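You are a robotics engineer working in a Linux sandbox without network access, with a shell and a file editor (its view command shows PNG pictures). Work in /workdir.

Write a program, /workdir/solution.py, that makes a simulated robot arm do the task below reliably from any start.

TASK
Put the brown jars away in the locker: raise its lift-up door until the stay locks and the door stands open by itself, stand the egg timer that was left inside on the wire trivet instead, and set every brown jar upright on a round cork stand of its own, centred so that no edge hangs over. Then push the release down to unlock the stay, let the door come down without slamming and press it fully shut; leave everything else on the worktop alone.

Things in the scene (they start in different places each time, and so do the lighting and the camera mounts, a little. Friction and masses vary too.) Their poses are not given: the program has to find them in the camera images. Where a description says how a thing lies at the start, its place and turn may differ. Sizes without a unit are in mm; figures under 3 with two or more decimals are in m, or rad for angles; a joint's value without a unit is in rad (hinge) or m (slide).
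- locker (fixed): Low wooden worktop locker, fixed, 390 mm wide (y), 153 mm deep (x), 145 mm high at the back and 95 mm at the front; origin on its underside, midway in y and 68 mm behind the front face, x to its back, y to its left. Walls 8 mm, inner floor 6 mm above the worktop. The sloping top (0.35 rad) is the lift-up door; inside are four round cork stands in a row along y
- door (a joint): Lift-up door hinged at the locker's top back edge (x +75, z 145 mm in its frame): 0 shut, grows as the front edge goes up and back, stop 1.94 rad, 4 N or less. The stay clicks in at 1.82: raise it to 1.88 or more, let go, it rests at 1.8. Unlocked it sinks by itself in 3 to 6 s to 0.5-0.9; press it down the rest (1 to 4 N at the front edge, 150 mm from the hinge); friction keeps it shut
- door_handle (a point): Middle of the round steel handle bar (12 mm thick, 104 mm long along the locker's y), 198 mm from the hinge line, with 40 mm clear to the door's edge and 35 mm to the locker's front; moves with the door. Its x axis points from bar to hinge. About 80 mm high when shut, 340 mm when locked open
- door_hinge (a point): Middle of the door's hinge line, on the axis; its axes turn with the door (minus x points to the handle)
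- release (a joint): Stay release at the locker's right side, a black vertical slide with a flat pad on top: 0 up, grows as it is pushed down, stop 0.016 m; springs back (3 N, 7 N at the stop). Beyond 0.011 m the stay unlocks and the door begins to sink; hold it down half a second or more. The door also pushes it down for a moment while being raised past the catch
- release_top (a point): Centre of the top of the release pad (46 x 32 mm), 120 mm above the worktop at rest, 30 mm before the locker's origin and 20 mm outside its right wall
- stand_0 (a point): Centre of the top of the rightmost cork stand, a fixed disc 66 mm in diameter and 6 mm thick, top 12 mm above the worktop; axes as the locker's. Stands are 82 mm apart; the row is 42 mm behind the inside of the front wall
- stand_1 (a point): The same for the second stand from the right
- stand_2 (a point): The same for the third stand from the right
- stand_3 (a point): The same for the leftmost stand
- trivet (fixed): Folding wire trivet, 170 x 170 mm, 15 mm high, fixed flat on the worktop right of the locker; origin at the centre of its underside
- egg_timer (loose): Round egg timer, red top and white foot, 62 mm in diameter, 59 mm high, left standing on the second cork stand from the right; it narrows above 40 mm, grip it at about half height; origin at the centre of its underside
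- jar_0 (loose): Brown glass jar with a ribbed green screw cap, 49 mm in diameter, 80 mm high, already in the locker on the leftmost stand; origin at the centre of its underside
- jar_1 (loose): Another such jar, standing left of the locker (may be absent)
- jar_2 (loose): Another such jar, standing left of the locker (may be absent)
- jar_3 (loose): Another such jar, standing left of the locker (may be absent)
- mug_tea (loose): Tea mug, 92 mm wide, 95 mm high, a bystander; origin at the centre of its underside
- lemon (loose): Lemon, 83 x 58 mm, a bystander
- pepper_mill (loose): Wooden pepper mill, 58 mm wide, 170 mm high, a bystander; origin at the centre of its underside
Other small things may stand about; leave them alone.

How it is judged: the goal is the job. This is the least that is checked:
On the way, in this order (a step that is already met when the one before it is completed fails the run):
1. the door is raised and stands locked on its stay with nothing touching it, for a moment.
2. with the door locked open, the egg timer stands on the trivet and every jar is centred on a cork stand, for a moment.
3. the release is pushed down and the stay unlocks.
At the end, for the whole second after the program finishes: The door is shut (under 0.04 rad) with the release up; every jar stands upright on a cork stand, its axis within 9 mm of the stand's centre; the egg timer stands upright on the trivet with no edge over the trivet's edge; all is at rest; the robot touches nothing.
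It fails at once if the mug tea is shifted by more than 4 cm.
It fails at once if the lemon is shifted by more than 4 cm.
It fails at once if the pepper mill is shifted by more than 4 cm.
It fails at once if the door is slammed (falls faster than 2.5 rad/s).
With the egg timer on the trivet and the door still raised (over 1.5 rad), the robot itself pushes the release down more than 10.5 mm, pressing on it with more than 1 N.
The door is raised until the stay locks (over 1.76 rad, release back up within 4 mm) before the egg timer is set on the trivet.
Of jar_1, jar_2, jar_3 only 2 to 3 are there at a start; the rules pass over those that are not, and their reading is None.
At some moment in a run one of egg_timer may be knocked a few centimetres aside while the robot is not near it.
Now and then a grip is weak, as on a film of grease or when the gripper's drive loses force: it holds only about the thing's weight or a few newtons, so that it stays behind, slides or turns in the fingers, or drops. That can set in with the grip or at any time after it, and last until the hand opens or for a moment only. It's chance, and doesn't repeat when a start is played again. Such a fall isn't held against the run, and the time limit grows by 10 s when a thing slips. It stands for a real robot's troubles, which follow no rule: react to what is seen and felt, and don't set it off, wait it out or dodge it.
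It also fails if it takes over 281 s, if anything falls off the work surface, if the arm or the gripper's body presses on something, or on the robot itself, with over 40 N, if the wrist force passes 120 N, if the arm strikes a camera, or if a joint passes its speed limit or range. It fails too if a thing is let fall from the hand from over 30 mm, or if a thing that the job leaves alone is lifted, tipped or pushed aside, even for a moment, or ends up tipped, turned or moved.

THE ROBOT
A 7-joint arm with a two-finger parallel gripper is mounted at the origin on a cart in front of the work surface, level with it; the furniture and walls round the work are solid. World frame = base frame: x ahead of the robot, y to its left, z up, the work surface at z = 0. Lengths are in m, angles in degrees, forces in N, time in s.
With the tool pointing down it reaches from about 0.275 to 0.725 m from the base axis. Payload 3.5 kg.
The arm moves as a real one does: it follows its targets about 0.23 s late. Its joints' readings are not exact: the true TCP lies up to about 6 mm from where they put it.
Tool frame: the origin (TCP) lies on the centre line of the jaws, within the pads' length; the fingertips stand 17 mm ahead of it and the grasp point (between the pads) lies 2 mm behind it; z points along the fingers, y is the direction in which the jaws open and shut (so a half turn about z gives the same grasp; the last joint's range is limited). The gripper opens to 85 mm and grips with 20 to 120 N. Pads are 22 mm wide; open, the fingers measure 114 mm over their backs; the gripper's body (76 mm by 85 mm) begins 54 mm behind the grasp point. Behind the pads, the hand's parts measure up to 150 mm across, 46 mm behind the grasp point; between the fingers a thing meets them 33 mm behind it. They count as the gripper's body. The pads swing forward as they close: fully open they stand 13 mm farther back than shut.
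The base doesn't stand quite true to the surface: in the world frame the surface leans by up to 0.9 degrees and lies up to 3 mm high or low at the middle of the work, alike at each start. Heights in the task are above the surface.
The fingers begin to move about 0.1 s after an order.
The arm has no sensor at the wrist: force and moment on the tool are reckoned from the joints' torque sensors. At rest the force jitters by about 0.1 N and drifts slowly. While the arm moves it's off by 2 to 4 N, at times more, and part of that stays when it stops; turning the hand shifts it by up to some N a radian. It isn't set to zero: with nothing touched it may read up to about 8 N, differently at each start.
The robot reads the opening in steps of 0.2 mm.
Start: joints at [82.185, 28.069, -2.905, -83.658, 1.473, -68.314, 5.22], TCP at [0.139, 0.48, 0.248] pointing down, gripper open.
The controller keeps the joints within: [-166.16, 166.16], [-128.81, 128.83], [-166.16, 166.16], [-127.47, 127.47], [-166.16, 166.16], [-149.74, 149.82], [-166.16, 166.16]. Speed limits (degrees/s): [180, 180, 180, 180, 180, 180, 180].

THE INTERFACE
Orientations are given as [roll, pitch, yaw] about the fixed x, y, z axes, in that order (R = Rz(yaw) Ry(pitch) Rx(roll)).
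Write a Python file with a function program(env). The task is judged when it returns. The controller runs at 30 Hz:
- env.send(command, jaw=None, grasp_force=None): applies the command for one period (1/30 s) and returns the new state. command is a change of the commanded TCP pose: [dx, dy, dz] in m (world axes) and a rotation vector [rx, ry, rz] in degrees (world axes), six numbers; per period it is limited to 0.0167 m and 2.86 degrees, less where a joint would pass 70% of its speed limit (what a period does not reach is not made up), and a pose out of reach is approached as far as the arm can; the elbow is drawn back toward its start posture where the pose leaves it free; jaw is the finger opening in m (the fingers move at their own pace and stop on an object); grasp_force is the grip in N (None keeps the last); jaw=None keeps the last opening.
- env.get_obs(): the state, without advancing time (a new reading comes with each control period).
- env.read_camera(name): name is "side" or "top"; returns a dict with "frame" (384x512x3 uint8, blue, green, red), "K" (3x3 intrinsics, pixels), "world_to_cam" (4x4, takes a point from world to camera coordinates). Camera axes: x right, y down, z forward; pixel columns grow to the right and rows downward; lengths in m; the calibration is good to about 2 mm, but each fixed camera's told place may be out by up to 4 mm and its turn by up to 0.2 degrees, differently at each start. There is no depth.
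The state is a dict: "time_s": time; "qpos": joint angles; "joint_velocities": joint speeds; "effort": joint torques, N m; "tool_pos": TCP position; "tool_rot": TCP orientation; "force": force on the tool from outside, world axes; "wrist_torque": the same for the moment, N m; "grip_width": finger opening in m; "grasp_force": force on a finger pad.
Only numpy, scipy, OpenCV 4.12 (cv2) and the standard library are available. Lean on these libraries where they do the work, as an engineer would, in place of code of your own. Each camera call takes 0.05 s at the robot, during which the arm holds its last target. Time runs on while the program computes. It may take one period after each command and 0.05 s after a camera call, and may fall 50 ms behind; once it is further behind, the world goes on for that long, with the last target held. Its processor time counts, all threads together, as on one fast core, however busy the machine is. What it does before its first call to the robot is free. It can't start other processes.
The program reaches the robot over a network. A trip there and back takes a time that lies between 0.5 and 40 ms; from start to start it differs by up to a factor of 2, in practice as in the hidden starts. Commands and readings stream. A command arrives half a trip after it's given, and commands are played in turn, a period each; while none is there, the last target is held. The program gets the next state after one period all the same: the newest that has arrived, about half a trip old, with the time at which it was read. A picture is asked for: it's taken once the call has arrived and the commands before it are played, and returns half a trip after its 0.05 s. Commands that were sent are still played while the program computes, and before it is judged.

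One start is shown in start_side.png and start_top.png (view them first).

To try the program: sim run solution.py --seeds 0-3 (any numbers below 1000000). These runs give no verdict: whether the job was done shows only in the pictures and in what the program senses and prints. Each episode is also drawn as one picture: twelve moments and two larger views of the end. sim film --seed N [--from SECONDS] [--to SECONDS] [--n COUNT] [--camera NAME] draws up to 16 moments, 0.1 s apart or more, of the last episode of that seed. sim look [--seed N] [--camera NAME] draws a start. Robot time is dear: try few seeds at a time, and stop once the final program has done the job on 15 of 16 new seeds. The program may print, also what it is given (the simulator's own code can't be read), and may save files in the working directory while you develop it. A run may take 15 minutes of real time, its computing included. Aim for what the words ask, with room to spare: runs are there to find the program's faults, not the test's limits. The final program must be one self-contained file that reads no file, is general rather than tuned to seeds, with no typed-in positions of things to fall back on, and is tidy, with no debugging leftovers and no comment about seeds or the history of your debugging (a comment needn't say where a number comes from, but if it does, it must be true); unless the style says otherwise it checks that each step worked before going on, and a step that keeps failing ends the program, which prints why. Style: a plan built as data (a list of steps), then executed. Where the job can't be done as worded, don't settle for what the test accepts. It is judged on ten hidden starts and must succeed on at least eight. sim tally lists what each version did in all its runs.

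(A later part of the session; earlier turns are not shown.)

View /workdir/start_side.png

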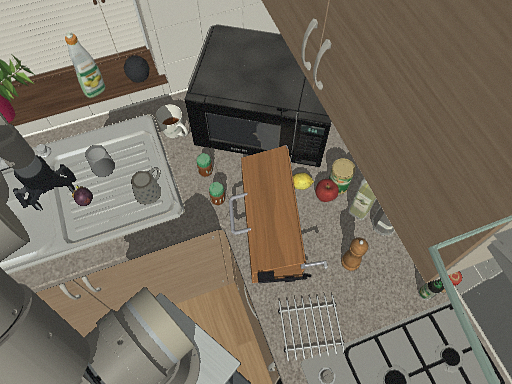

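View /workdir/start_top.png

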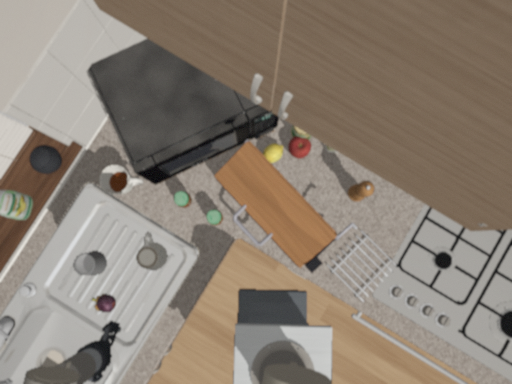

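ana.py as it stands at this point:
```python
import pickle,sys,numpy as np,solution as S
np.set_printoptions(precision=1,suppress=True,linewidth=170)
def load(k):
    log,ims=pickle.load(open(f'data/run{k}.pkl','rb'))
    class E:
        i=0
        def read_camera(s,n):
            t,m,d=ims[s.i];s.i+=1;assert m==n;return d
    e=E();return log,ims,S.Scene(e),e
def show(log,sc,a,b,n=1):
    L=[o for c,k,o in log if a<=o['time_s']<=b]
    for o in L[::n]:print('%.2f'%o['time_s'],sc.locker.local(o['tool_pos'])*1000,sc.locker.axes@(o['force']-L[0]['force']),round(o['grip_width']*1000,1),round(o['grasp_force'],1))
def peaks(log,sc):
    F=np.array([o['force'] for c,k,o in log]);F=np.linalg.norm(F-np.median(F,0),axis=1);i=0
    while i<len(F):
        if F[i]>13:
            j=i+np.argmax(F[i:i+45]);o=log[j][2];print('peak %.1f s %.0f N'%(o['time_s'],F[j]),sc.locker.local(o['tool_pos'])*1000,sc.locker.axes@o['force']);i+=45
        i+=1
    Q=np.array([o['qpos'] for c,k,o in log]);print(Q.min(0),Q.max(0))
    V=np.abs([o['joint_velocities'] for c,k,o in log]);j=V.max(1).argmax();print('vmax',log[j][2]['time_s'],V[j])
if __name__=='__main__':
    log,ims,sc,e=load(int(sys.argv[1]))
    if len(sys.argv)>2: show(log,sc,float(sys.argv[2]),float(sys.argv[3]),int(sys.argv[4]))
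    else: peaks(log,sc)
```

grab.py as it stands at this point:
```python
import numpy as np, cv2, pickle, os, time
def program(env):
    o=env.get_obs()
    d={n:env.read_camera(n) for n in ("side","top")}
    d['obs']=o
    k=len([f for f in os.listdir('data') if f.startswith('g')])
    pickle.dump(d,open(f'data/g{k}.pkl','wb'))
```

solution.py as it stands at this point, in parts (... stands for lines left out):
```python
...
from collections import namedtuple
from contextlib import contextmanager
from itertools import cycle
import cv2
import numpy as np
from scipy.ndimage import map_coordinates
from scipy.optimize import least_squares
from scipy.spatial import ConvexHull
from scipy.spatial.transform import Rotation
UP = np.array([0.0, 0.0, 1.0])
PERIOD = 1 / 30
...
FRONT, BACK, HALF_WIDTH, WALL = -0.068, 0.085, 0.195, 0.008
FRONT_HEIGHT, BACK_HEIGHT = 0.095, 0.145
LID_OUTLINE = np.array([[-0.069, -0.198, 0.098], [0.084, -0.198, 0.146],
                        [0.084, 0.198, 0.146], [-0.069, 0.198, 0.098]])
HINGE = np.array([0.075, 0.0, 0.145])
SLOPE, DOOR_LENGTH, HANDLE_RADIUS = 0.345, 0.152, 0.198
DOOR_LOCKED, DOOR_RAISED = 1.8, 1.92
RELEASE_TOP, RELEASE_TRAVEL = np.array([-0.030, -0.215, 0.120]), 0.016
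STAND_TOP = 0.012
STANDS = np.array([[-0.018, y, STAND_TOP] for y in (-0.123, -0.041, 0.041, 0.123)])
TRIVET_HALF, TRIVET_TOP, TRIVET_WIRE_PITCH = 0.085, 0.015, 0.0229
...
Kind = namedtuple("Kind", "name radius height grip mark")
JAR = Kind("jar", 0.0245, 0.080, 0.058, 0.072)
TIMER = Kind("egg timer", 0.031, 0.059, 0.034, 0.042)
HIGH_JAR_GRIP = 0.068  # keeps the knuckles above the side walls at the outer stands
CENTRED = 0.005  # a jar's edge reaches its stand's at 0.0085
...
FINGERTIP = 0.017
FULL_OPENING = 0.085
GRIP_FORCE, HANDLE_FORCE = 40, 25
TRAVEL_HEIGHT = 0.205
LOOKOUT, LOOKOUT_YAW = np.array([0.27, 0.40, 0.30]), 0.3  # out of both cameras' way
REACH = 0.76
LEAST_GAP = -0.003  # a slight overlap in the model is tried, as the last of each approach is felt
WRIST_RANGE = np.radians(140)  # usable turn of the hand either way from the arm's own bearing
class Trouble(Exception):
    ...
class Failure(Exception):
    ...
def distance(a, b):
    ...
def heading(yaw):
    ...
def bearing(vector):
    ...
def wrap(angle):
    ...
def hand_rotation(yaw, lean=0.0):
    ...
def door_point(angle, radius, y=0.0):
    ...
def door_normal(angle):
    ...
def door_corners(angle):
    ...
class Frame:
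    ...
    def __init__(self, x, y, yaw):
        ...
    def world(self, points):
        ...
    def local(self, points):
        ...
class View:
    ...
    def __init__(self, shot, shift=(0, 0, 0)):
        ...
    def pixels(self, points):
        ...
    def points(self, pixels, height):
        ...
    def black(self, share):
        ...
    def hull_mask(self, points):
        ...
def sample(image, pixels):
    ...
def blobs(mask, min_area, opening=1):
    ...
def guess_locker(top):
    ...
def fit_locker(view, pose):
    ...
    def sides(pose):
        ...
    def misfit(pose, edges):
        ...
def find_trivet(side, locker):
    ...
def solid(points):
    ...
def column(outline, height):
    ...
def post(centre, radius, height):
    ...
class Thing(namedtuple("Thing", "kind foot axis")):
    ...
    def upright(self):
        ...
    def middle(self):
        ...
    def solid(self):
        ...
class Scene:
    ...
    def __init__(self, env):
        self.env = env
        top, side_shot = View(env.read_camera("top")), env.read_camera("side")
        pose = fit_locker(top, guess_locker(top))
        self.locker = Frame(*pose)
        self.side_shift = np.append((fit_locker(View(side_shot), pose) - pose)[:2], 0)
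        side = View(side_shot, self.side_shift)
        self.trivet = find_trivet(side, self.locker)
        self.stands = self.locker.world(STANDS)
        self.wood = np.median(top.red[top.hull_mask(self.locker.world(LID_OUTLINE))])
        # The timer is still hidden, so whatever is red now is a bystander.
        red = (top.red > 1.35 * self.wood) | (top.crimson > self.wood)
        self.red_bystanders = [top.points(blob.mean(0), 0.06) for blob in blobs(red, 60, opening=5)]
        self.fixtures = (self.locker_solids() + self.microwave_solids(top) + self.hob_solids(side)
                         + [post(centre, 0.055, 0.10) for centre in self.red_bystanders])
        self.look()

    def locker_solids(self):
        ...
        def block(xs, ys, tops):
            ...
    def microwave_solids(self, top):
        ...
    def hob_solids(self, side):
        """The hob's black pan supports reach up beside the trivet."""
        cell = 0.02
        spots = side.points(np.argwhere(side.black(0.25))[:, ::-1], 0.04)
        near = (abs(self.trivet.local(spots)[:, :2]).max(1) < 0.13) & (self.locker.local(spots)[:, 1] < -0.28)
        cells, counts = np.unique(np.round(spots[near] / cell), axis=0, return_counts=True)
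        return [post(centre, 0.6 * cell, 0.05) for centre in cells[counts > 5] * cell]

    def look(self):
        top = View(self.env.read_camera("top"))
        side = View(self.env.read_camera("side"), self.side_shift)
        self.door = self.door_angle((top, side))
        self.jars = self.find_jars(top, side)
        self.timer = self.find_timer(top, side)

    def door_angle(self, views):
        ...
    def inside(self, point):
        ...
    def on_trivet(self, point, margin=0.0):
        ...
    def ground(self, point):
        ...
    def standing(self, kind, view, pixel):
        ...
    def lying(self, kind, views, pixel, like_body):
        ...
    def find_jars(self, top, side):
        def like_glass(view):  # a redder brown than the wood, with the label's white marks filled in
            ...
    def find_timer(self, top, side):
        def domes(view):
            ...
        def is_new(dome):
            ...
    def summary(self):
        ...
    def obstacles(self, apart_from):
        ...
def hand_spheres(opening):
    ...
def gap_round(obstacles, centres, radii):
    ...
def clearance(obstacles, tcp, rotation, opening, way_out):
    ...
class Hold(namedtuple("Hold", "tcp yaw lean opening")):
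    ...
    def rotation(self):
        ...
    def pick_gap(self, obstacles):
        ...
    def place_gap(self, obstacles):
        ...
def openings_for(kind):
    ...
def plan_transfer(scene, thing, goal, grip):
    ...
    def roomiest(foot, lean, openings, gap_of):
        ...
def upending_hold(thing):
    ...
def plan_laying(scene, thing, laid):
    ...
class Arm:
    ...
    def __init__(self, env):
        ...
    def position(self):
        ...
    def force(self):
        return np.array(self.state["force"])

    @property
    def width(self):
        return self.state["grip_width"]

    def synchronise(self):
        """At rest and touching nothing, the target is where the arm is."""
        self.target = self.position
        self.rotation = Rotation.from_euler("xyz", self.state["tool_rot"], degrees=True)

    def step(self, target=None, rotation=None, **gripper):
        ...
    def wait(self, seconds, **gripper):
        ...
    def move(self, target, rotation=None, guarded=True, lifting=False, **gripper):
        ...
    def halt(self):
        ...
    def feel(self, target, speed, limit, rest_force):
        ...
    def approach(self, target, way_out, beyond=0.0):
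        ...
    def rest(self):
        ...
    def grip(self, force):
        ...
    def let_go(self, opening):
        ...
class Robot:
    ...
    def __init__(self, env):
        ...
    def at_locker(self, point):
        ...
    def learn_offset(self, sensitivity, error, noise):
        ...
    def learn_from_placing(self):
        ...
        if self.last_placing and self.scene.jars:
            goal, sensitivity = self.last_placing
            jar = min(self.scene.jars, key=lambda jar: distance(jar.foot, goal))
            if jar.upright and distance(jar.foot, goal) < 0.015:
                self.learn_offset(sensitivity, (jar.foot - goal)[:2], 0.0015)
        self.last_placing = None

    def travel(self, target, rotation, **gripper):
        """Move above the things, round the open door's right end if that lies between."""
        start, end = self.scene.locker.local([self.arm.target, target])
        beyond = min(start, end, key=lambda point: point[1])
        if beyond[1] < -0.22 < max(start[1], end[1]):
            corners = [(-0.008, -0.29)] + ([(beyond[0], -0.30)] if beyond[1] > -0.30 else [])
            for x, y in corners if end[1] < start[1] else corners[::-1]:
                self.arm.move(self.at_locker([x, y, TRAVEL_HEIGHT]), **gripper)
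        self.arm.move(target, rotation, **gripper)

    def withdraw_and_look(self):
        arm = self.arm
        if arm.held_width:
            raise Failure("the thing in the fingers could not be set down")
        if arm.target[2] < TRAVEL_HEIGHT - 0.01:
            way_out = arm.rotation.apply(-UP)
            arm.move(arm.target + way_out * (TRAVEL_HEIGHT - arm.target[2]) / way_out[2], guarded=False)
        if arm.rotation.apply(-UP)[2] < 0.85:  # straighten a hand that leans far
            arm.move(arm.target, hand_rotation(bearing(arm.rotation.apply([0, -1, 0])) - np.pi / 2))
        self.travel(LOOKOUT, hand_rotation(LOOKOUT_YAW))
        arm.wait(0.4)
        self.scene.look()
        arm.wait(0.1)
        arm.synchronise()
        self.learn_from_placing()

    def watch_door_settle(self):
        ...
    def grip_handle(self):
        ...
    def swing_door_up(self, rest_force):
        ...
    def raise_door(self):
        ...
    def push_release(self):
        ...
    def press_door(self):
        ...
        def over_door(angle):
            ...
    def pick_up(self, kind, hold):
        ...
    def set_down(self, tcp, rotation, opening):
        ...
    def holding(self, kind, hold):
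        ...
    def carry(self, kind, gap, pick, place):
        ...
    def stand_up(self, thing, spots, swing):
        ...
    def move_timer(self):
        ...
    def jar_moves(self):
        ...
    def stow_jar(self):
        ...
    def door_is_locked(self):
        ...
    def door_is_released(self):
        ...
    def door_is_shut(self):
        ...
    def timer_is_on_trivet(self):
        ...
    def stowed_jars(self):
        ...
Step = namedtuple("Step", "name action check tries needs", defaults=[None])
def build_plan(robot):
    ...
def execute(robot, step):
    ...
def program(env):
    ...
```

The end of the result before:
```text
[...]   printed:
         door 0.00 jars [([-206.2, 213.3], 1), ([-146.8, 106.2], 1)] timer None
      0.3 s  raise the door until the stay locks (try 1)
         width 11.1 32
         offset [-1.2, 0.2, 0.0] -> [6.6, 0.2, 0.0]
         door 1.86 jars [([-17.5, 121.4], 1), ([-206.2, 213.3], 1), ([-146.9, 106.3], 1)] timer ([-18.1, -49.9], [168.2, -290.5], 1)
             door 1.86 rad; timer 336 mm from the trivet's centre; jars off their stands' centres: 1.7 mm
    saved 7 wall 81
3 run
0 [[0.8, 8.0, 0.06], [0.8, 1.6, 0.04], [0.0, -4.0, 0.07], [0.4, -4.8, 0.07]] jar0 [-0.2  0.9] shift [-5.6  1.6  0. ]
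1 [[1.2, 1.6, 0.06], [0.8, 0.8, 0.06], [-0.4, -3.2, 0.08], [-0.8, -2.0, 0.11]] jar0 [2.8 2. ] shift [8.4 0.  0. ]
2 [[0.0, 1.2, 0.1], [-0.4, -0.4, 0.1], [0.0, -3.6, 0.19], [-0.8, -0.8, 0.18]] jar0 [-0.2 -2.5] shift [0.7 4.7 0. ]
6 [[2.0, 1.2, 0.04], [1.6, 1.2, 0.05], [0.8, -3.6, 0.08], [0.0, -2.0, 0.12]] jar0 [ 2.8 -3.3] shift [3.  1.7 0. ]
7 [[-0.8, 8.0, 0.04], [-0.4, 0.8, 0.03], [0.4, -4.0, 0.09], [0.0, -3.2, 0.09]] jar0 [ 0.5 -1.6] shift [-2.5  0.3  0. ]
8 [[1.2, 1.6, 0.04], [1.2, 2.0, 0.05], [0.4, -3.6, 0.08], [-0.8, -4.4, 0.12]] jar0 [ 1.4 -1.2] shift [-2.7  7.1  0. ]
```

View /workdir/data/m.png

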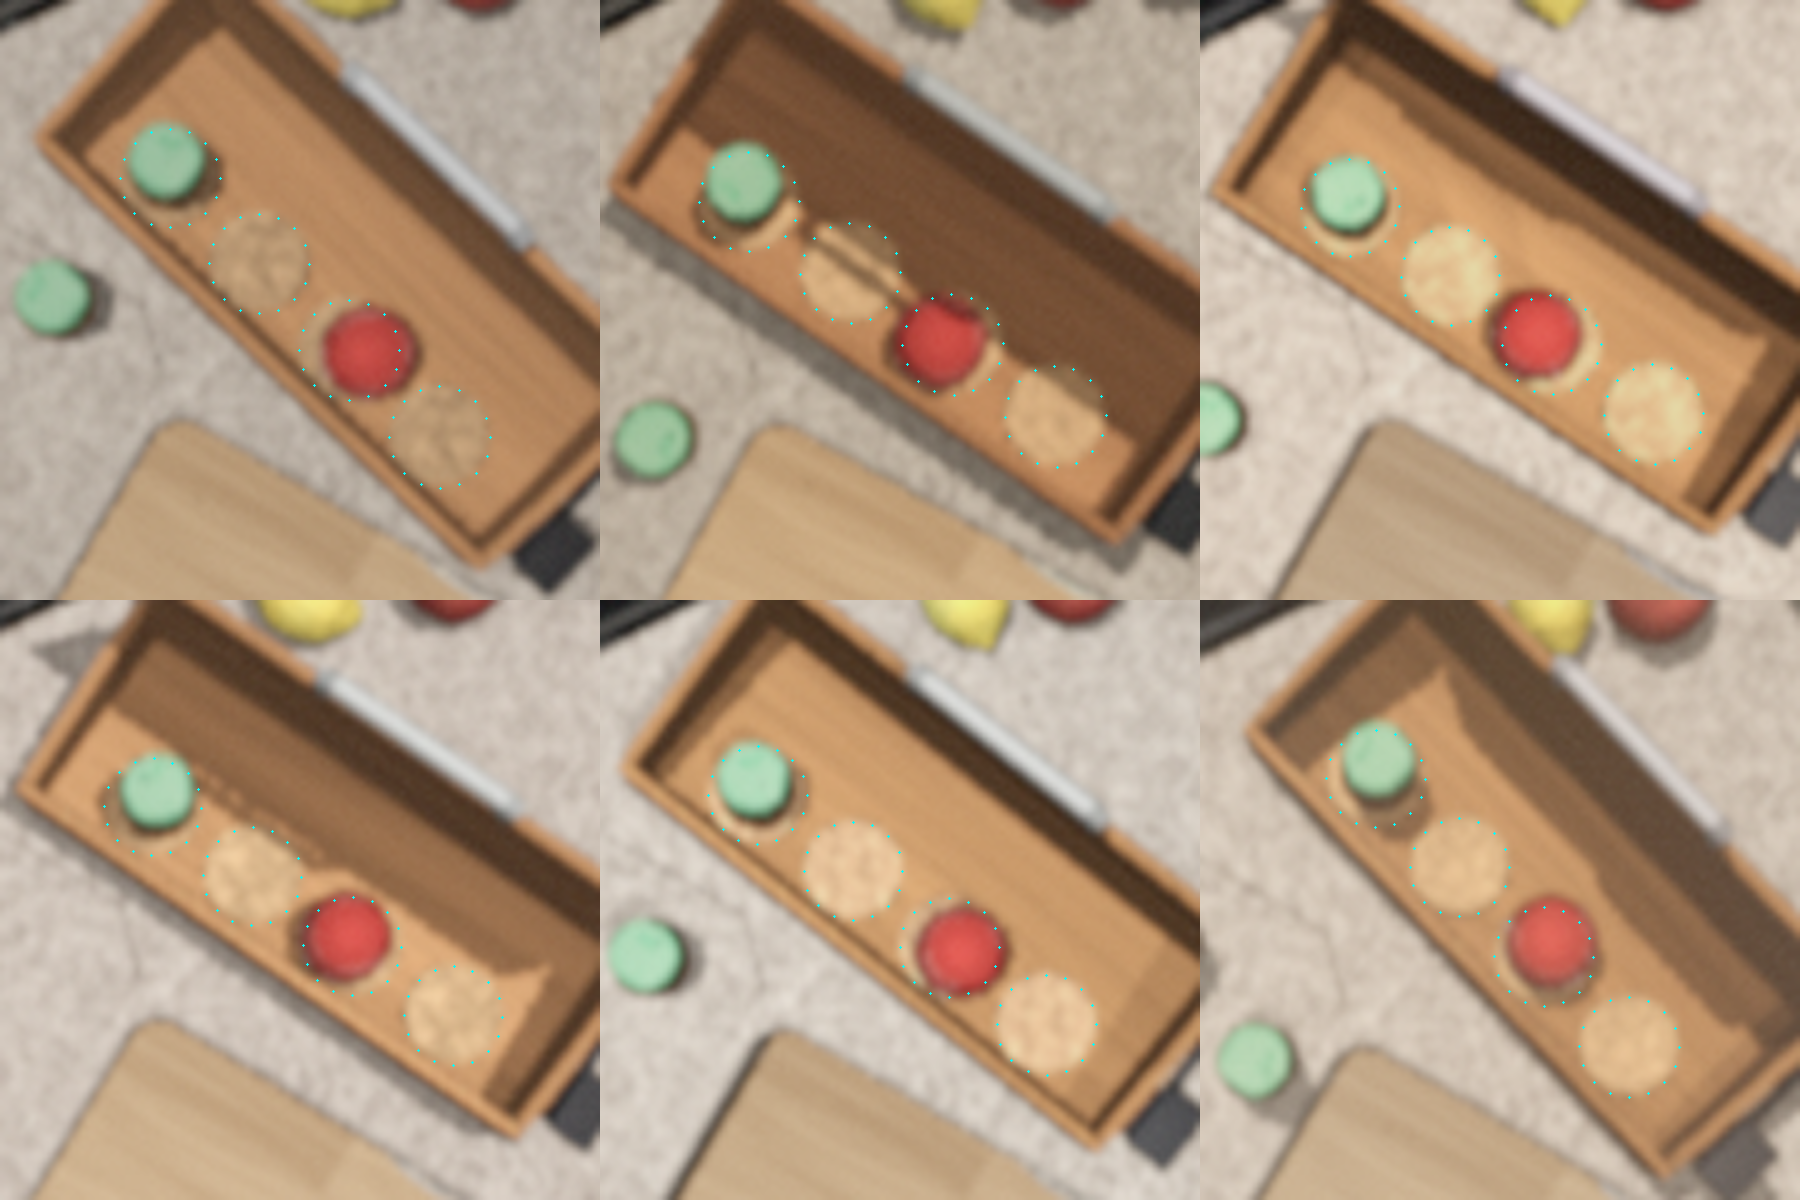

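```bash
cd /workdir; python3 - <<'E'
from ana import *
for k in (0,1,2,6,7,8):
    log,ims,sc,e=load(k);sc.look()
    j=[x for x in sc.jars if sc.inside(x.foot)][0]
    g,p,q=S.plan_transfer(sc,j,sc.stands[3],S.HIGH_JAR_GRIP);print(round(g*1000,1),[(round(np.degrees(h.yaw-sc.locker.yaw)),round(np.degrees(h.lean)),h.opening) for h in(p,q)])
E
sim run solution.py --seeds 104-107
```

```text
7.3 [(20, 0, 0.075), (-30, 0, 0.058)]
7.3 [(20, 0, 0.075), (-30, 0, 0.058)]
7.3 [(20, 0, 0.075), (-30, 0, 0.058)]
7.3 [(20, 0, 0.075), (-30, 0, 0.058)]
7.3 [(20, 0, 0.075), (-30, 0, 0.058)]
7.3 [(20, 0, 0.075), (-30, 0, 0.058)]
seed 104: ran (109.36 s, 0.05 s of it while the program computed)
  peaks (forces smoothed over 0.04 s; joint_speed as a share of its limit): {'wrist_N': 29.88, 'joint_speed': 0.67}
  printed:
      0.4 s  raise the door until the stay locks (try 1)
             door 1.86 rad; timer 331 mm from the trivet's centre; jars off their stands' centres: 1.0 mm
     17.5 s  stand the egg timer on the trivet (try 1)
             door 1.86 rad; timer 77 mm from the trivet's centre; jars off their stands' centres: 1.0 mm
     35.4 s  stand the egg timer on the trivet (try 2)
             door 1.86 rad; timer 6 mm from the trivet's centre; jars off their stands' centres: 1.0 mm
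     53.8 s  have 2 jars centred on stands (try 1)
             door 1.86 rad; timer 6 mm from the trivet's centre; jars off their stands' centres: 1.0 mm, 4.2 mm
     69.1 s  have 3 jars centred on stands (try 1)
             door 1.86 rad; timer 6 mm from the trivet's centre; jars off their stands' centres: 1.0 mm, 4.2 mm, 1.3 mm
     84.6 s  push the release (try 1)
             door 0.87 rad; timer 6 mm from the trivet's centre; jars off their stands' centres: -
     95.9 s  press the door shut (try 1)
             door 0.00 rad; timer 6 mm from the trivet's centre; jars off their stands' centres: -
    Done: every step was checked.
seed 105: ran (107.43 s, 0.06 s of it while the program computed)
  peaks (forces smoothed over 0.04 s; joint_speed as a share of its limit): {'wrist_N': 26.77, 'joint_speed': 0.67}
  printed:
      0.3 s  raise the door until the stay locks (try 1)
             door 1.86 rad; timer 351 mm from the trivet's centre; jars off their stands' centres: 2.7 mm
     17.3 s  stand the egg timer on the trivet (try 1)
             door 1.86 rad; timer 2 mm from the trivet's centre; jars off their stands' centres: 2.7 mm
     35.1 s  have 2 jars centred on stands (try 1)
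             door 1.86 rad; timer 51 mm from the trivet's centre; jars off their stands' centres: 2.7 mm, 3.9 mm
     49.6 s  have 3 jars centred on stands (try 1)
             door 1.86 rad; timer 51 mm from the trivet's centre; jars off their stands' centres: 2.7 mm, 3.9 mm, 3.0 mm
     64.8 s  stand the egg timer on the trivet (try 1)
             door 1.86 rad; timer 3 mm from the trivet's centre; jars off their stands' centres: 2.7 mm, 3.9 mm, 2.7 mm
     83.0 s  push the release (try 1)
             door 0.84 rad; timer 4 mm from the trivet's centre; jars off their stands' centres: -
     94.1 s  press the door shut (try 1)
             door 0.00 rad; timer 4 mm from the trivet's centre; jars off their stands' centres: -
    Done: every step was checked.
seed 106: ran (106.11 s)
  peaks (forces smoothed over 0.04 s; joint_speed as a share of its limit): {'wrist_N': 28.54, 'joint_speed': 0.67}
  printed:
      0.3 s  raise the door until the stay locks (try 1)
             door 1.86 rad; timer 332 mm from the trivet's centre; jars off their stands' centres: 0.9 mm
     17.4 s  stand the egg timer on the trivet (try 1)
             door 1.86 rad; timer 5 mm from the trivet's centre; jars off their stands' centres: 0.4 mm
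     35.3 s  have 2 jars centred on stands (try 1)
             door 1.86 rad; timer 5 mm from the trivet's centre; jars off their stands' centres: 0.4 mm, 3.4 mm
     50.2 s  have 3 jars centred on stands (try 1)
             door 1.86 rad; timer 40 mm from the trivet's centre; jars off their stands' centres: 0.4 mm, 3.4 mm, 2.2 mm
     66.0 s  have 4 jars centred on stands (try 1)
             door 1.86 rad; timer 41 mm from the trivet's centre; jars off their stands' centres: 0.4 mm, 3.2 mm, 2.2 mm, 2.5 mm
     82.0 s  push the release (try 1)
             door 0.87 rad; timer 40 mm from the trivet's centre; jars off their stands' centres: -
     93.3 s  press the door shut (try 1)
             door 0.00 rad; timer 40 mm from the trivet's centre; jars off their stands' centres: -
    Done: every step was checked.
seed 107: ran (116.02 s)
  peaks (forces smoothed over 0.04 s; joint_speed as a share of its limit): {'wrist_N': 30.13, 'joint_speed': 0.65}
  printed:
      0.3 s  raise the door until the stay locks (try 1)
             door 1.83 rad; timer 332 mm from the trivet's centre; jars off their stands' centres: 2.7 mm
     17.5 s  stand the egg timer on the trivet (try 1)
             the fingers closed to 0 mm instead of on the egg timer
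             door 1.83 rad; timer 303 mm from the trivet's centre; jars off their stands' centres: 2.7 mm
     27.7 s  stand the egg timer on the trivet (try 2)
             door 1.83 rad; timer 1 mm from the trivet's centre; jars off their stands' centres: 2.7 mm
     45.3 s  have 2 jars centred on stands (try 1)
             door 1.83 rad; timer 1 mm from the trivet's centre; jars off their stands' centres: 2.7 mm, 0.8 mm
     59.9 s  have 3 jars centred on stands (try 1)
             door 1.83 rad; timer 1 mm from the trivet's centre; jars off their stands' centres: 2.7 mm, 0.8 mm, 1.9 mm
     75.1 s  have 4 jars centred on stands (try 1)
             door 1.83 rad; timer 1 mm from the trivet's centre; jars off their stands' centres: 2.7 mm, 0.8 mm, 1.7 mm, 0.4 mm
     91.8 s  push the release (try 1)
             door 0.84 rad; timer 1 mm from the trivet's centre; jars off their stands' centres: -
    103.2 s  press the door shut (try 1)
             door 0.00 rad; timer 1 mm from the trivet's centre; jars off their stands' centres: -
    Done: every step was checked.
seed 104 drawn, picture: /workdir/pics/film_33_104.png
seed 105 drawn, picture: /workdir/pics/film_33_105.png
seed 106 drawn, picture: /workdir/pics/film_33_106.png
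seed 107 drawn, picture: /workdir/pics/film_33_107.png
4 run
```

```bash
cd /workdir; sim run solution.py --seeds 108-111; sim run solution.py --seeds 112-115; sim tally
```

View /workdir/pics/film_33_107.png

```text
seed 108: ran (127.9 s, 0.07 s of it while the program computed)
  peaks (forces smoothed over 0.04 s; joint_speed as a share of its limit): {'wrist_N': 32.99, 'joint_speed': 0.67}
  printed:
      0.4 s  raise the door until the stay locks (try 1)
             door 1.86 rad; timer 342 mm from the trivet's centre; jars off their stands' centres: 0.2 mm
     17.6 s  stand the egg timer on the trivet (try 1)
             door 1.86 rad; timer 3 mm from the trivet's centre; jars off their stands' centres: 0.4 mm
     35.5 s  have 2 jars centred on stands (try 1)
             door 1.86 rad; timer 42 mm from the trivet's centre; jars off their stands' centres: 0.3 mm, 4.2 mm
     50.4 s  have 3 jars centred on stands (try 1)
             door 1.86 rad; timer 42 mm from the trivet's centre; jars off their stands' centres: 0.2 mm, 4.2 mm, 2.7 mm
     66.3 s  have 4 jars centred on stands (try 1)
             door 1.86 rad; timer 42 mm from the trivet's centre; jars off their stands' centres: 0.3 mm, 4.2 mm, 2.7 mm, 1.5 mm
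     83.2 s  stand the egg timer on the trivet (try 1)
             door 1.86 rad; timer 8 mm from the trivet's centre; jars off their stands' centres: 0.2 mm, 4.2 mm, 2.7 mm, 1.4 mm
    103.0 s  push the release (try 1)
             door 0.87 rad; timer 8 mm from the trivet's centre; jars off their stands' centres: -
    114.3 s  press the door shut (try 1)
             door 0.00 rad; timer 8 mm from the trivet's centre; jars off their stands' centres: -
    Done: every step was checked.
seed 109: ran (105.67 s, 0.08 s of it while the program computed)
  peaks (forces smoothed over 0.04 s; joint_speed as a share of its limit): {'wrist_N': 34.67, 'joint_speed': 0.64}
  printed:
      0.4 s  raise the door until the stay locks (try 1)
             door 1.86 rad; timer 316 mm from the trivet's centre; jars off their stands' centres: 3.6 mm
     17.7 s  stand the egg timer on the trivet (try 1)
             door 1.86 rad; timer 5 mm from the trivet's centre; jars off their stands' centres: 3.6 mm
     35.5 s  have 2 jars centred on stands (try 1)
             door 1.86 rad; timer 5 mm from the trivet's centre; jars off their stands' centres: 3.6 mm, 0.8 mm
     50.2 s  have 3 jars centred on stands (try 1)
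             door 1.86 rad; timer 5 mm from the trivet's centre; jars off their stands' centres: 3.6 mm, 0.7 mm, 3.1 mm
     65.2 s  have 4 jars centred on stands (try 1)
             door 1.86 rad; timer 5 mm from the trivet's centre; jars off their stands' centres: 3.6 mm, 0.8 mm, 3.2 mm, 1.0 mm
     81.1 s  push the release (try 1)
             door 0.84 rad; timer 5 mm from the trivet's centre; jars off their stands' centres: -
     92.7 s  press the door shut (try 1)
             door 0.00 rad; timer 5 mm from the trivet's centre; jars off their stands' centres: -
    Done: every step was checked.
seed 110: ran (111.42 s, 0.05 s of it while the program computed)
  peaks (forces smoothed over 0.04 s; joint_speed as a share of its limit): {'wrist_N': 30.07, 'joint_speed': 0.63}
  printed:
      0.3 s  raise the door until the stay locks (try 1)
             door 1.86 rad; timer 336 mm from the trivet's centre; jars off their stands' centres: 2.3 mm
     17.6 s  stand the egg timer on the trivet (try 1)
             door 1.86 rad; timer 6 mm from the trivet's centre; jars off their stands' centres: 2.3 mm
     35.5 s  have 2 jars centred on stands (try 1)
             door 1.86 rad; timer 47 mm from the trivet's centre; jars off their stands' centres: 2.2 mm, 2.2 mm
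     50.2 s  have 3 jars centred on stands (try 1)
             door 1.86 rad; timer 47 mm from the trivet's centre; jars off their stands' centres: 2.2 mm, 2.2 mm, 2.3 mm
     66.0 s  stand the egg timer on the trivet (try 1)
             door 1.86 rad; timer 8 mm from the trivet's centre; jars off their stands' centres: 2.3 mm, 2.1 mm, 2.3 mm
     86.8 s  push the release (try 1)
             door 0.84 rad; timer 8 mm from the trivet's centre; jars off their stands' centres: -
     98.4 s  press the door shut (try 1)
             door 0.00 rad; timer 8 mm from the trivet's centre; jars off their stands' centres: -
    Done: every step was checked.
seed 111: ran (123.42 s, 0.09 s of it while the program computed)
  peaks (forces smoothed over 0.04 s; joint_speed as a share of its limit): {'wrist_N': 30.96, 'joint_speed': 0.67}
  printed:
      0.4 s  raise the door until the stay locks (try 1)
             door 1.86 rad; timer 343 mm from the trivet's centre; jars off their stands' centres: 1.6 mm
     17.5 s  stand the egg timer on the trivet (try 1)
             door 1.86 rad; timer 57 mm from the trivet's centre; jars off their stands' centres: 1.6 mm
     35.4 s  stand the egg timer on the trivet (try 2)
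             door 1.86 rad; timer 4 mm from the trivet's centre; jars off their stands' centres: 1.8 mm
     53.8 s  have 2 jars centred on stands (try 1)
             door 1.86 rad; timer 4 mm from the trivet's centre; jars off their stands' centres: 1.7 mm, 1.3 mm
     68.5 s  have 3 jars centred on stands (try 1)
             door 1.86 rad; timer 4 mm from the trivet's centre; jars off their stands' centres: 1.4 mm, 1.3 mm, 2.3 mm
     83.5 s  have 4 jars centred on stands (try 1)
             door 1.86 rad; timer 4 mm from the trivet's centre; jars off their stands' centres: 1.6 mm, 1.3 mm, 2.2 mm, 2.4 mm
     99.5 s  push the release (try 1)
             door 0.87 rad; timer 4 mm from the trivet's centre; jars off their stands' centres: -
    110.8 s  press the door shut (try 1)
             door 0.00 rad; timer 4 mm from the trivet's centre; jars off their stands' centres: -
    Done: every step was checked.
seed 108 drawn, picture: /workdir/pics/film_37_108.png
seed 109 drawn, picture: /workdir/pics/film_37_109.png
seed 110 drawn, picture: /workdir/pics/film_37_110.png
seed 111 drawn, picture: /workdir/pics/film_37_111.png
4 run
seed 112: stopped at 39.73 s: the arm or the gripper's body pressed on something with over 40 N (arm wrist1 on wall_corner_c0) (39.73 s, 0.05 s of it while the program computed)
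  peaks (forces smoothed over 0.04 s; joint_speed as a share of its limit): {'wrist_N': 27.0, 'joint_speed': 0.4}
  printed:
      0.4 s  raise the door until the stay locks (try 1)
             door 1.86 rad; timer 332 mm from the trivet's centre; jars off their stands' centres: 2.3 mm
     17.4 s  stand the egg timer on the trivet (try 1)
             door 1.86 rad; timer 63 mm from the trivet's centre; jars off their stands' centres: 2.3 mm
     35.4 s  stand the egg timer on the trivet (try 2)
seed 113: ran (100.82 s, 0.05 s of it while the program computed)
  peaks (forces smoothed over 0.04 s; joint_speed as a share of its limit): {'wrist_N': 29.78, 'joint_speed': 0.65}
  printed:
      0.3 s  raise the door until the stay locks (try 1)
             door 1.86 rad; timer 324 mm from the trivet's centre; jars off their stands' centres: 0.9 mm
     17.5 s  stand the egg timer on the trivet (try 1)
             door 1.86 rad; timer 1 mm from the trivet's centre; jars off their stands' centres: 0.8 mm
     35.3 s  have 2 jars centred on stands (try 1)
             the grip went weak
             door 1.86 rad; timer 0 mm from the trivet's centre; jars off their stands' centres: 0.8 mm
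     45.7 s  have 2 jars centred on stands (try 2)
             door 1.86 rad; timer 1 mm from the trivet's centre; jars off their stands' centres: 0.8 mm, 4.0 mm
     60.7 s  have 3 jars centred on stands (try 1)
             door 1.86 rad; timer 1 mm from the trivet's centre; jars off their stands' centres: 0.9 mm, 4.2 mm, 3.5 mm
     76.5 s  push the release (try 1)
             door 0.84 rad; timer 0 mm from the trivet's centre; jars off their stands' centres: -
     88.0 s  press the door shut (try 1)
             door 0.00 rad; timer 0 mm from the trivet's centre; jars off their stands' centres: -
    Done: every step was checked.
seed 114: ran (110.23 s, 0.06 s of it while the program computed)
  peaks (forces smoothed over 0.04 s; joint_speed as a share of its limit): {'wrist_N': 28.88, 'joint_speed': 0.65}
  printed:
      0.3 s  raise the door until the stay locks (try 1)
             door 1.86 rad; timer 326 mm from the trivet's centre; jars off their stands' centres: 3.6 mm
     17.7 s  stand the egg timer on the trivet (try 1)
             door 1.86 rad; timer 5 mm from the trivet's centre; jars off their stands' centres: 3.6 mm
     35.6 s  have 2 jars centred on stands (try 1)
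             door 1.86 rad; timer 5 mm from the trivet's centre; jars off their stands' centres: 3.6 mm, 3.1 mm
     50.5 s  have 3 jars centred on stands (try 1)
             door 1.86 rad; timer 58 mm from the trivet's centre; jars off their stands' centres: 3.6 mm, 3.1 mm, 0.8 mm
     66.2 s  stand the egg timer on the trivet (try 1)
             door 1.86 rad; timer 4 mm from the trivet's centre; jars off their stands' centres: 3.6 mm, 3.1 mm, 0.6 mm
     85.7 s  push the release (try 1)
             door 0.84 rad; timer 4 mm from the trivet's centre; jars off their stands' centres: -
     97.3 s  press the door shut (try 1)
             door 0.00 rad; timer 4 mm from the trivet's centre; jars off their stands' centres: -
    Done: every step was checked.
seed 115: ran (100.35 s, 0.07 s of it while the program computed)
  peaks (forces smoothed over 0.04 s; joint_speed as a share of its limit): {'wrist_N': 33.65, 'joint_speed': 0.65}
  printed:
      0.4 s  raise the door until the stay locks (try 1)
             door 1.86 rad; timer 326 mm from the trivet's centre; jars off their stands' centres: 2.1 mm
     17.6 s  stand the egg timer on the trivet (try 1)
             door 1.86 rad; timer 3 mm from the trivet's centre; jars off their stands' centres: 2.1 mm
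     35.5 s  have 2 jars centred on stands (try 1)
             the grip went weak
             door 1.86 rad; timer 3 mm from the trivet's centre; jars off their stands' centres: 2.1 mm
     46.2 s  have 2 jars centred on stands (try 2)
             door 1.86 rad; timer 3 mm from the trivet's centre; jars off their stands' centres: 2.1 mm, 2.5 mm
     60.6 s  have 3 jars centred on stands (try 1)
             door 1.86 rad; timer 3 mm from the trivet's centre; jars off their stands' centres: 2.1 mm, 2.5 mm, 2.5 mm
     76.0 s  push the release (try 1)
             door 0.84 rad; timer 3 mm from the trivet's centre; jars off their stands' centres: -
     87.5 s  press the door shut (try 1)
             door 0.00 rad; timer 3 mm from the trivet's centre; jars off their stands' centres: -
    Done: every step was checked.
seed 112 drawn, picture: /workdir/pics/film_41_112.png
seed 113 drawn, picture: /workdir/pics/film_41_113.png
seed 114 drawn, picture: /workdir/pics/film_41_114.png
seed 115 drawn, picture: /workdir/pics/film_41_115.png
4 run
version 1, grab.py: 2 runs, on seeds 0-1; peak wrist force 0 N, highest fall 0 mm, largest shift of a thing to be left alone 1 mm
version 2, grab.py: 12 runs, on seeds 2-13; peak wrist force 0 N, highest fall 0 mm, largest shift of a thing to be left alone 1 mm
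version 3, kin.py: 1 runs, on seeds 0; peak wrist force 2 N, highest fall 0 mm, largest shift of a thing to be left alone 0 mm
version 4, exp1.py: 1 runs, on seeds 1; peak wrist force 54 N, highest fall 0 mm, largest shift of a thing to be left alone 1 mm
version 5, dev.py: 2 runs, on seeds 0-1; peak wrist force 74 N, highest fall 0 mm, largest shift of a thing to be left alone 1 mm
version 6, dev.py: 1 runs, on seeds 5; peak wrist force 24 N, highest fall 38 mm, largest shift of a thing to be left alone 1 mm
version 7, dev.py: 3 runs, on seeds 0-1,5; peak wrist force 29 N, highest fall 819 mm, largest shift of a thing to be left alone 1 mm
version 8, solution.py as it stands: 16 runs, on seeds 100-115; peak wrist force 35 N, highest fall 0 mm, largest shift of a thing to be left alone 1 mm
version 9, dev.py: 3 runs, on seeds 100-101,103; peak wrist force 29 N, highest fall 0 mm, largest shift of a thing to be left alone 1 mm
```

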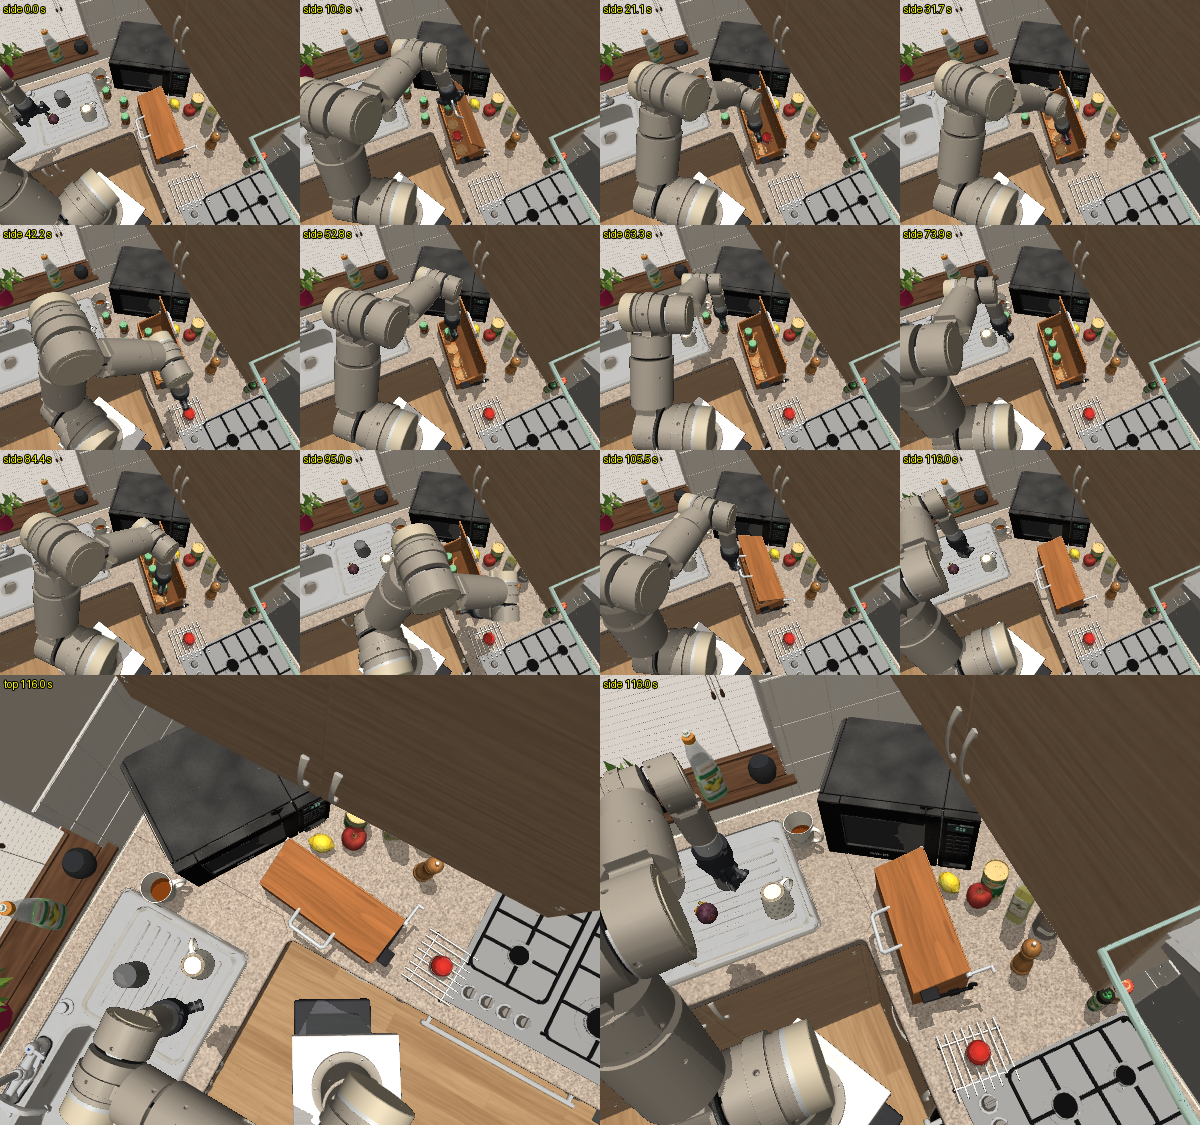

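View /workdir/pics/film_41_112.png

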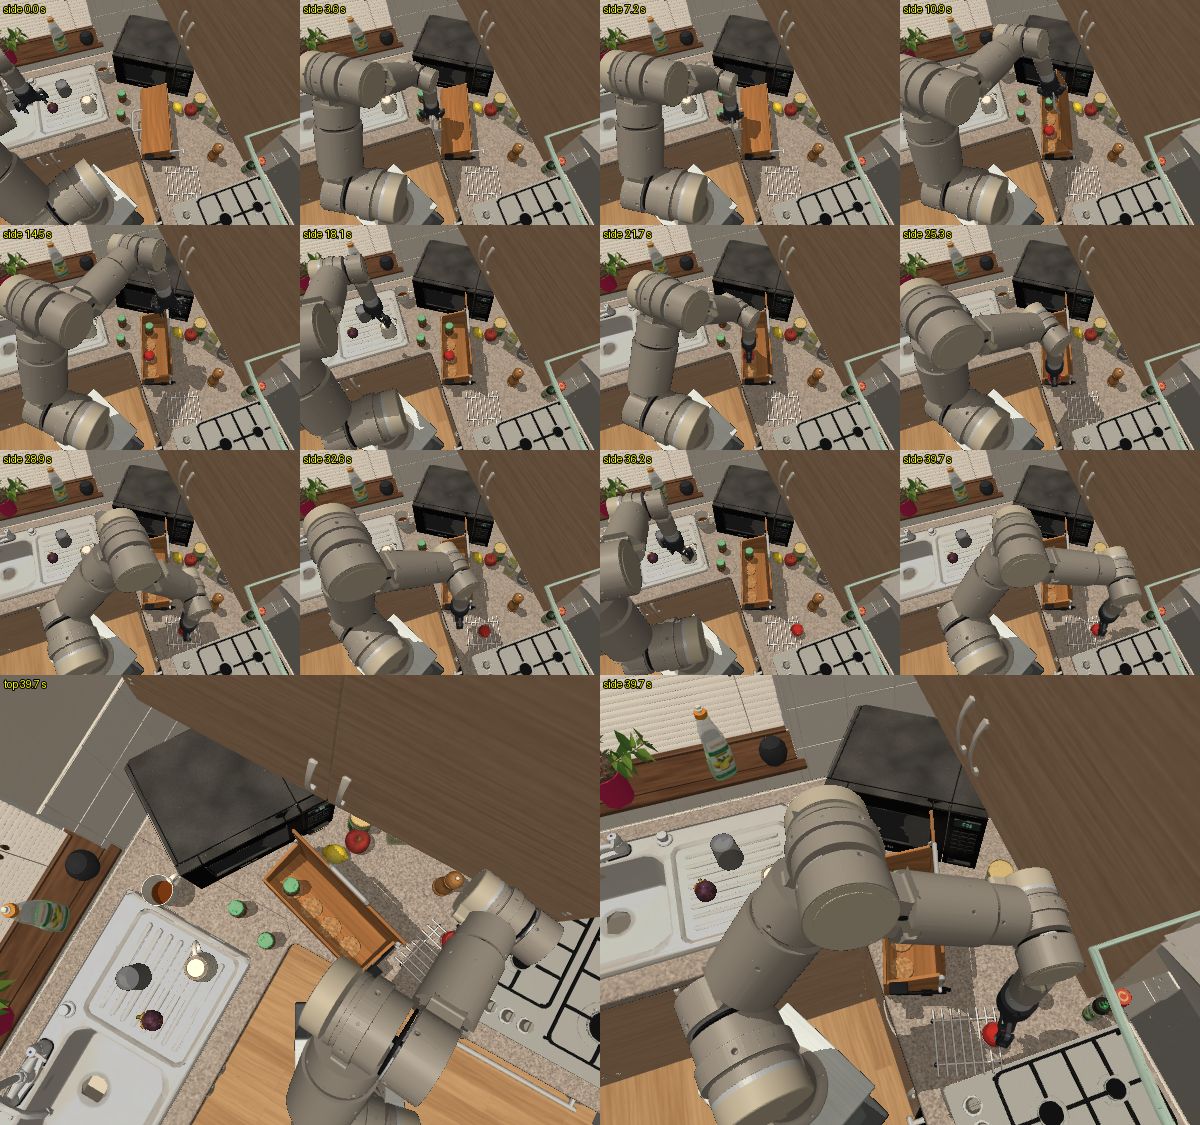

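```bash
cd /workdir; cp solution.py v8.py; python3 - <<'E'
s=open('solution.py').read()
def rep(a,b):
    global s
    assert s.count(a)==1,a
    s=s.replace(a,b)
def span(a,b,new):
    global s
    assert s.count(a)==1,a
    i=s.index(a);j=s.index(b,i);s=s[:i]+new+s[j:]
rep("self.hob_solids(side)\n                         + [post","self.hob_solids(side)\n                         + [self.cupboard_solid()] + [post")
rep("    def look(self):",'''    def cupboard_solid(self):
        """A wall cupboard hangs behind the trivet: the wrist may go little farther out than over its centre."""
        outward = Frame(*self.trivet.origin[:2], bearing(self.trivet.origin))
        return solid(outward.world([[x, y, z] for x in (0.085, 0.5) for y in (-0.3, 0.2) for z in (0.40, 0.9)]))

    def look(self):''')
span("    def travel(self","    def withdraw_and_look",'''    def travel(self, target, rotation, **gripper):
        """Move above the things, round the open door's right end if that lies between."""
        arm, locker = self.arm, self.scene.locker
        start, end = locker.local([arm.target, target])
        beyond = min(start, end, key=lambda point: point[1])
        if beyond[1] < -0.22 < max(start[1], end[1]):
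            outward = end[1] < start[1]
            corners = [(-0.008, -0.29, None if outward else arm.straightened())]
            if beyond[1] > -0.30:
                corners.append((beyond[0], -0.30, rotation if outward else None))
            for x, y, corner_rotation in corners if outward else corners[::-1]:
                arm.move(self.at_locker([x, y, TRAVEL_HEIGHT]), corner_rotation, **gripper)
        arm.move(target, rotation, **gripper)

''')
rep('''  # straighten a hand that leans far
            arm.move(arm.target, hand_rotation(bearing(arm.rotation.apply([0, -1, 0])) - np.pi / 2))''','''
            arm.move(arm.target, arm.straightened())''')
rep('''    def synchronise(self):''','''    def straightened(self):
        """The hand's present turn without its lean."""
        return hand_rotation(bearing(self.rotation.apply([0, -1, 0])) - np.pi / 2)

    def synchronise(self):''')
open('solution.py','w').write(s)
E
cat > off4.py <<'E'
import pickle,numpy as np,solution as S
class E:
    def __init__(s,d):s.d=d
    def read_camera(s,n):return s.d[n]
n=np.array([.87,-.49,0])
for k in range(14):
    sc=S.Scene(E(pickle.load(open(f'data/g{k}.pkl','rb'))));sc.jars=[];row=[];W=0
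    goal=sc.trivet.world([0,0,.015])
    for r in(.05,.075):
      for a in np.radians(np.arange(-180,180,30)):
        sc.timer=S.Thing(S.TIMER,goal+r*S.heading(a),S.UP)
        g,p,q=S.plan_transfer(sc,sc.timer,goal,.034)
        W=max(W,*[(h.tcp+h.rotation.apply(-.344*S.UP))@n for h in(p,q)])
        if r>.06:row.append('%3d/%2d'%(g*1000,round(np.degrees(p.lean))))
        elif g<.003:print('   r50',round(np.degrees(a)),g)
    print(k,'wrist %.3f'%W,' '.join(row))
E
python3 off4.py; awk 'length>120' solution.py
```

```text
0 wrist 0.479  24/ 0  24/ 0  14/ 0  12/10   5/15   7/10  25/10  19/ 5  17/ 0  24/ 0  24/ 0  24/ 0
1 wrist 0.470  25/ 0  25/ 0  12/ 0  12/10   5/15  11/15  25/10  24/ 5  25/ 0  25/ 0  25/ 0  25/ 0
2 wrist 0.460  24/ 0  24/ 0  15/ 0   7/ 5  16/15  10/10  18/10   9/ 5  11/ 5  21/ 0  24/ 0  24/ 0
3 wrist 0.461  25/ 0  25/ 0  16/ 0   8/ 5   5/15  10/10  20/10   5/ 5   8/ 5  19/ 0  25/ 0  25/ 0
4 wrist 0.481  25/ 0  25/ 0  15/ 0  11/10  10/15  10/10  24/10  18/ 5  21/ 0  25/ 0  25/ 0  25/ 0
5 wrist 0.467  24/ 0  24/ 0  17/ 0   6/ 5   8/10  10/10  10/10   4/15   7/20   7/ 5  24/ 0  24/ 0
6 wrist 0.470  25/ 0  25/ 0  14/ 0   4/ 5  11/15   8/10  20/10  12/ 5  15/ 0  25/ 0  25/ 0  25/ 0
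7 wrist 0.468  24/ 0  24/ 0  14/ 0   4/ 5   9/15   8/10  25/10  22/ 5  24/ 0  24/ 0  24/ 0  24/ 0
8 wrist 0.458  24/ 0  24/ 0  17/ 0   9/ 5  11/10  10/10  10/10   4/ 5   6/ 5  11/ 0  24/ 0  24/ 0
9 wrist 0.469  25/ 0  25/ 0  13/ 0  11/10   5/15   8/10  26/10  22/ 5  25/ 0  25/ 0  25/ 0  25/ 0
10 wrist 0.461  25/ 0  25/ 0  17/ 0   9/ 5   9/10  10/10  12/15   5/10   7/15   8/ 5  25/ 0  25/ 0
11 wrist 0.480  24/ 0  24/ 0  14/ 0   5/ 5   7/15  10/10  25/10  15/ 5   8/10  11/ 0  24/ 0  24/ 0
12 wrist 0.467  24/ 0  24/ 0  14/ 0   5/ 5  11/15   9/10  25/10  22/ 5  20/ 0  24/ 0  24/ 0  24/ 0
13 wrist 0.464  24/ 0  24/ 0  14/ 0   5/ 5  12/15  10/10  25/10  20/ 5  24/ 0  24/ 0  24/ 0  24/ 0
```

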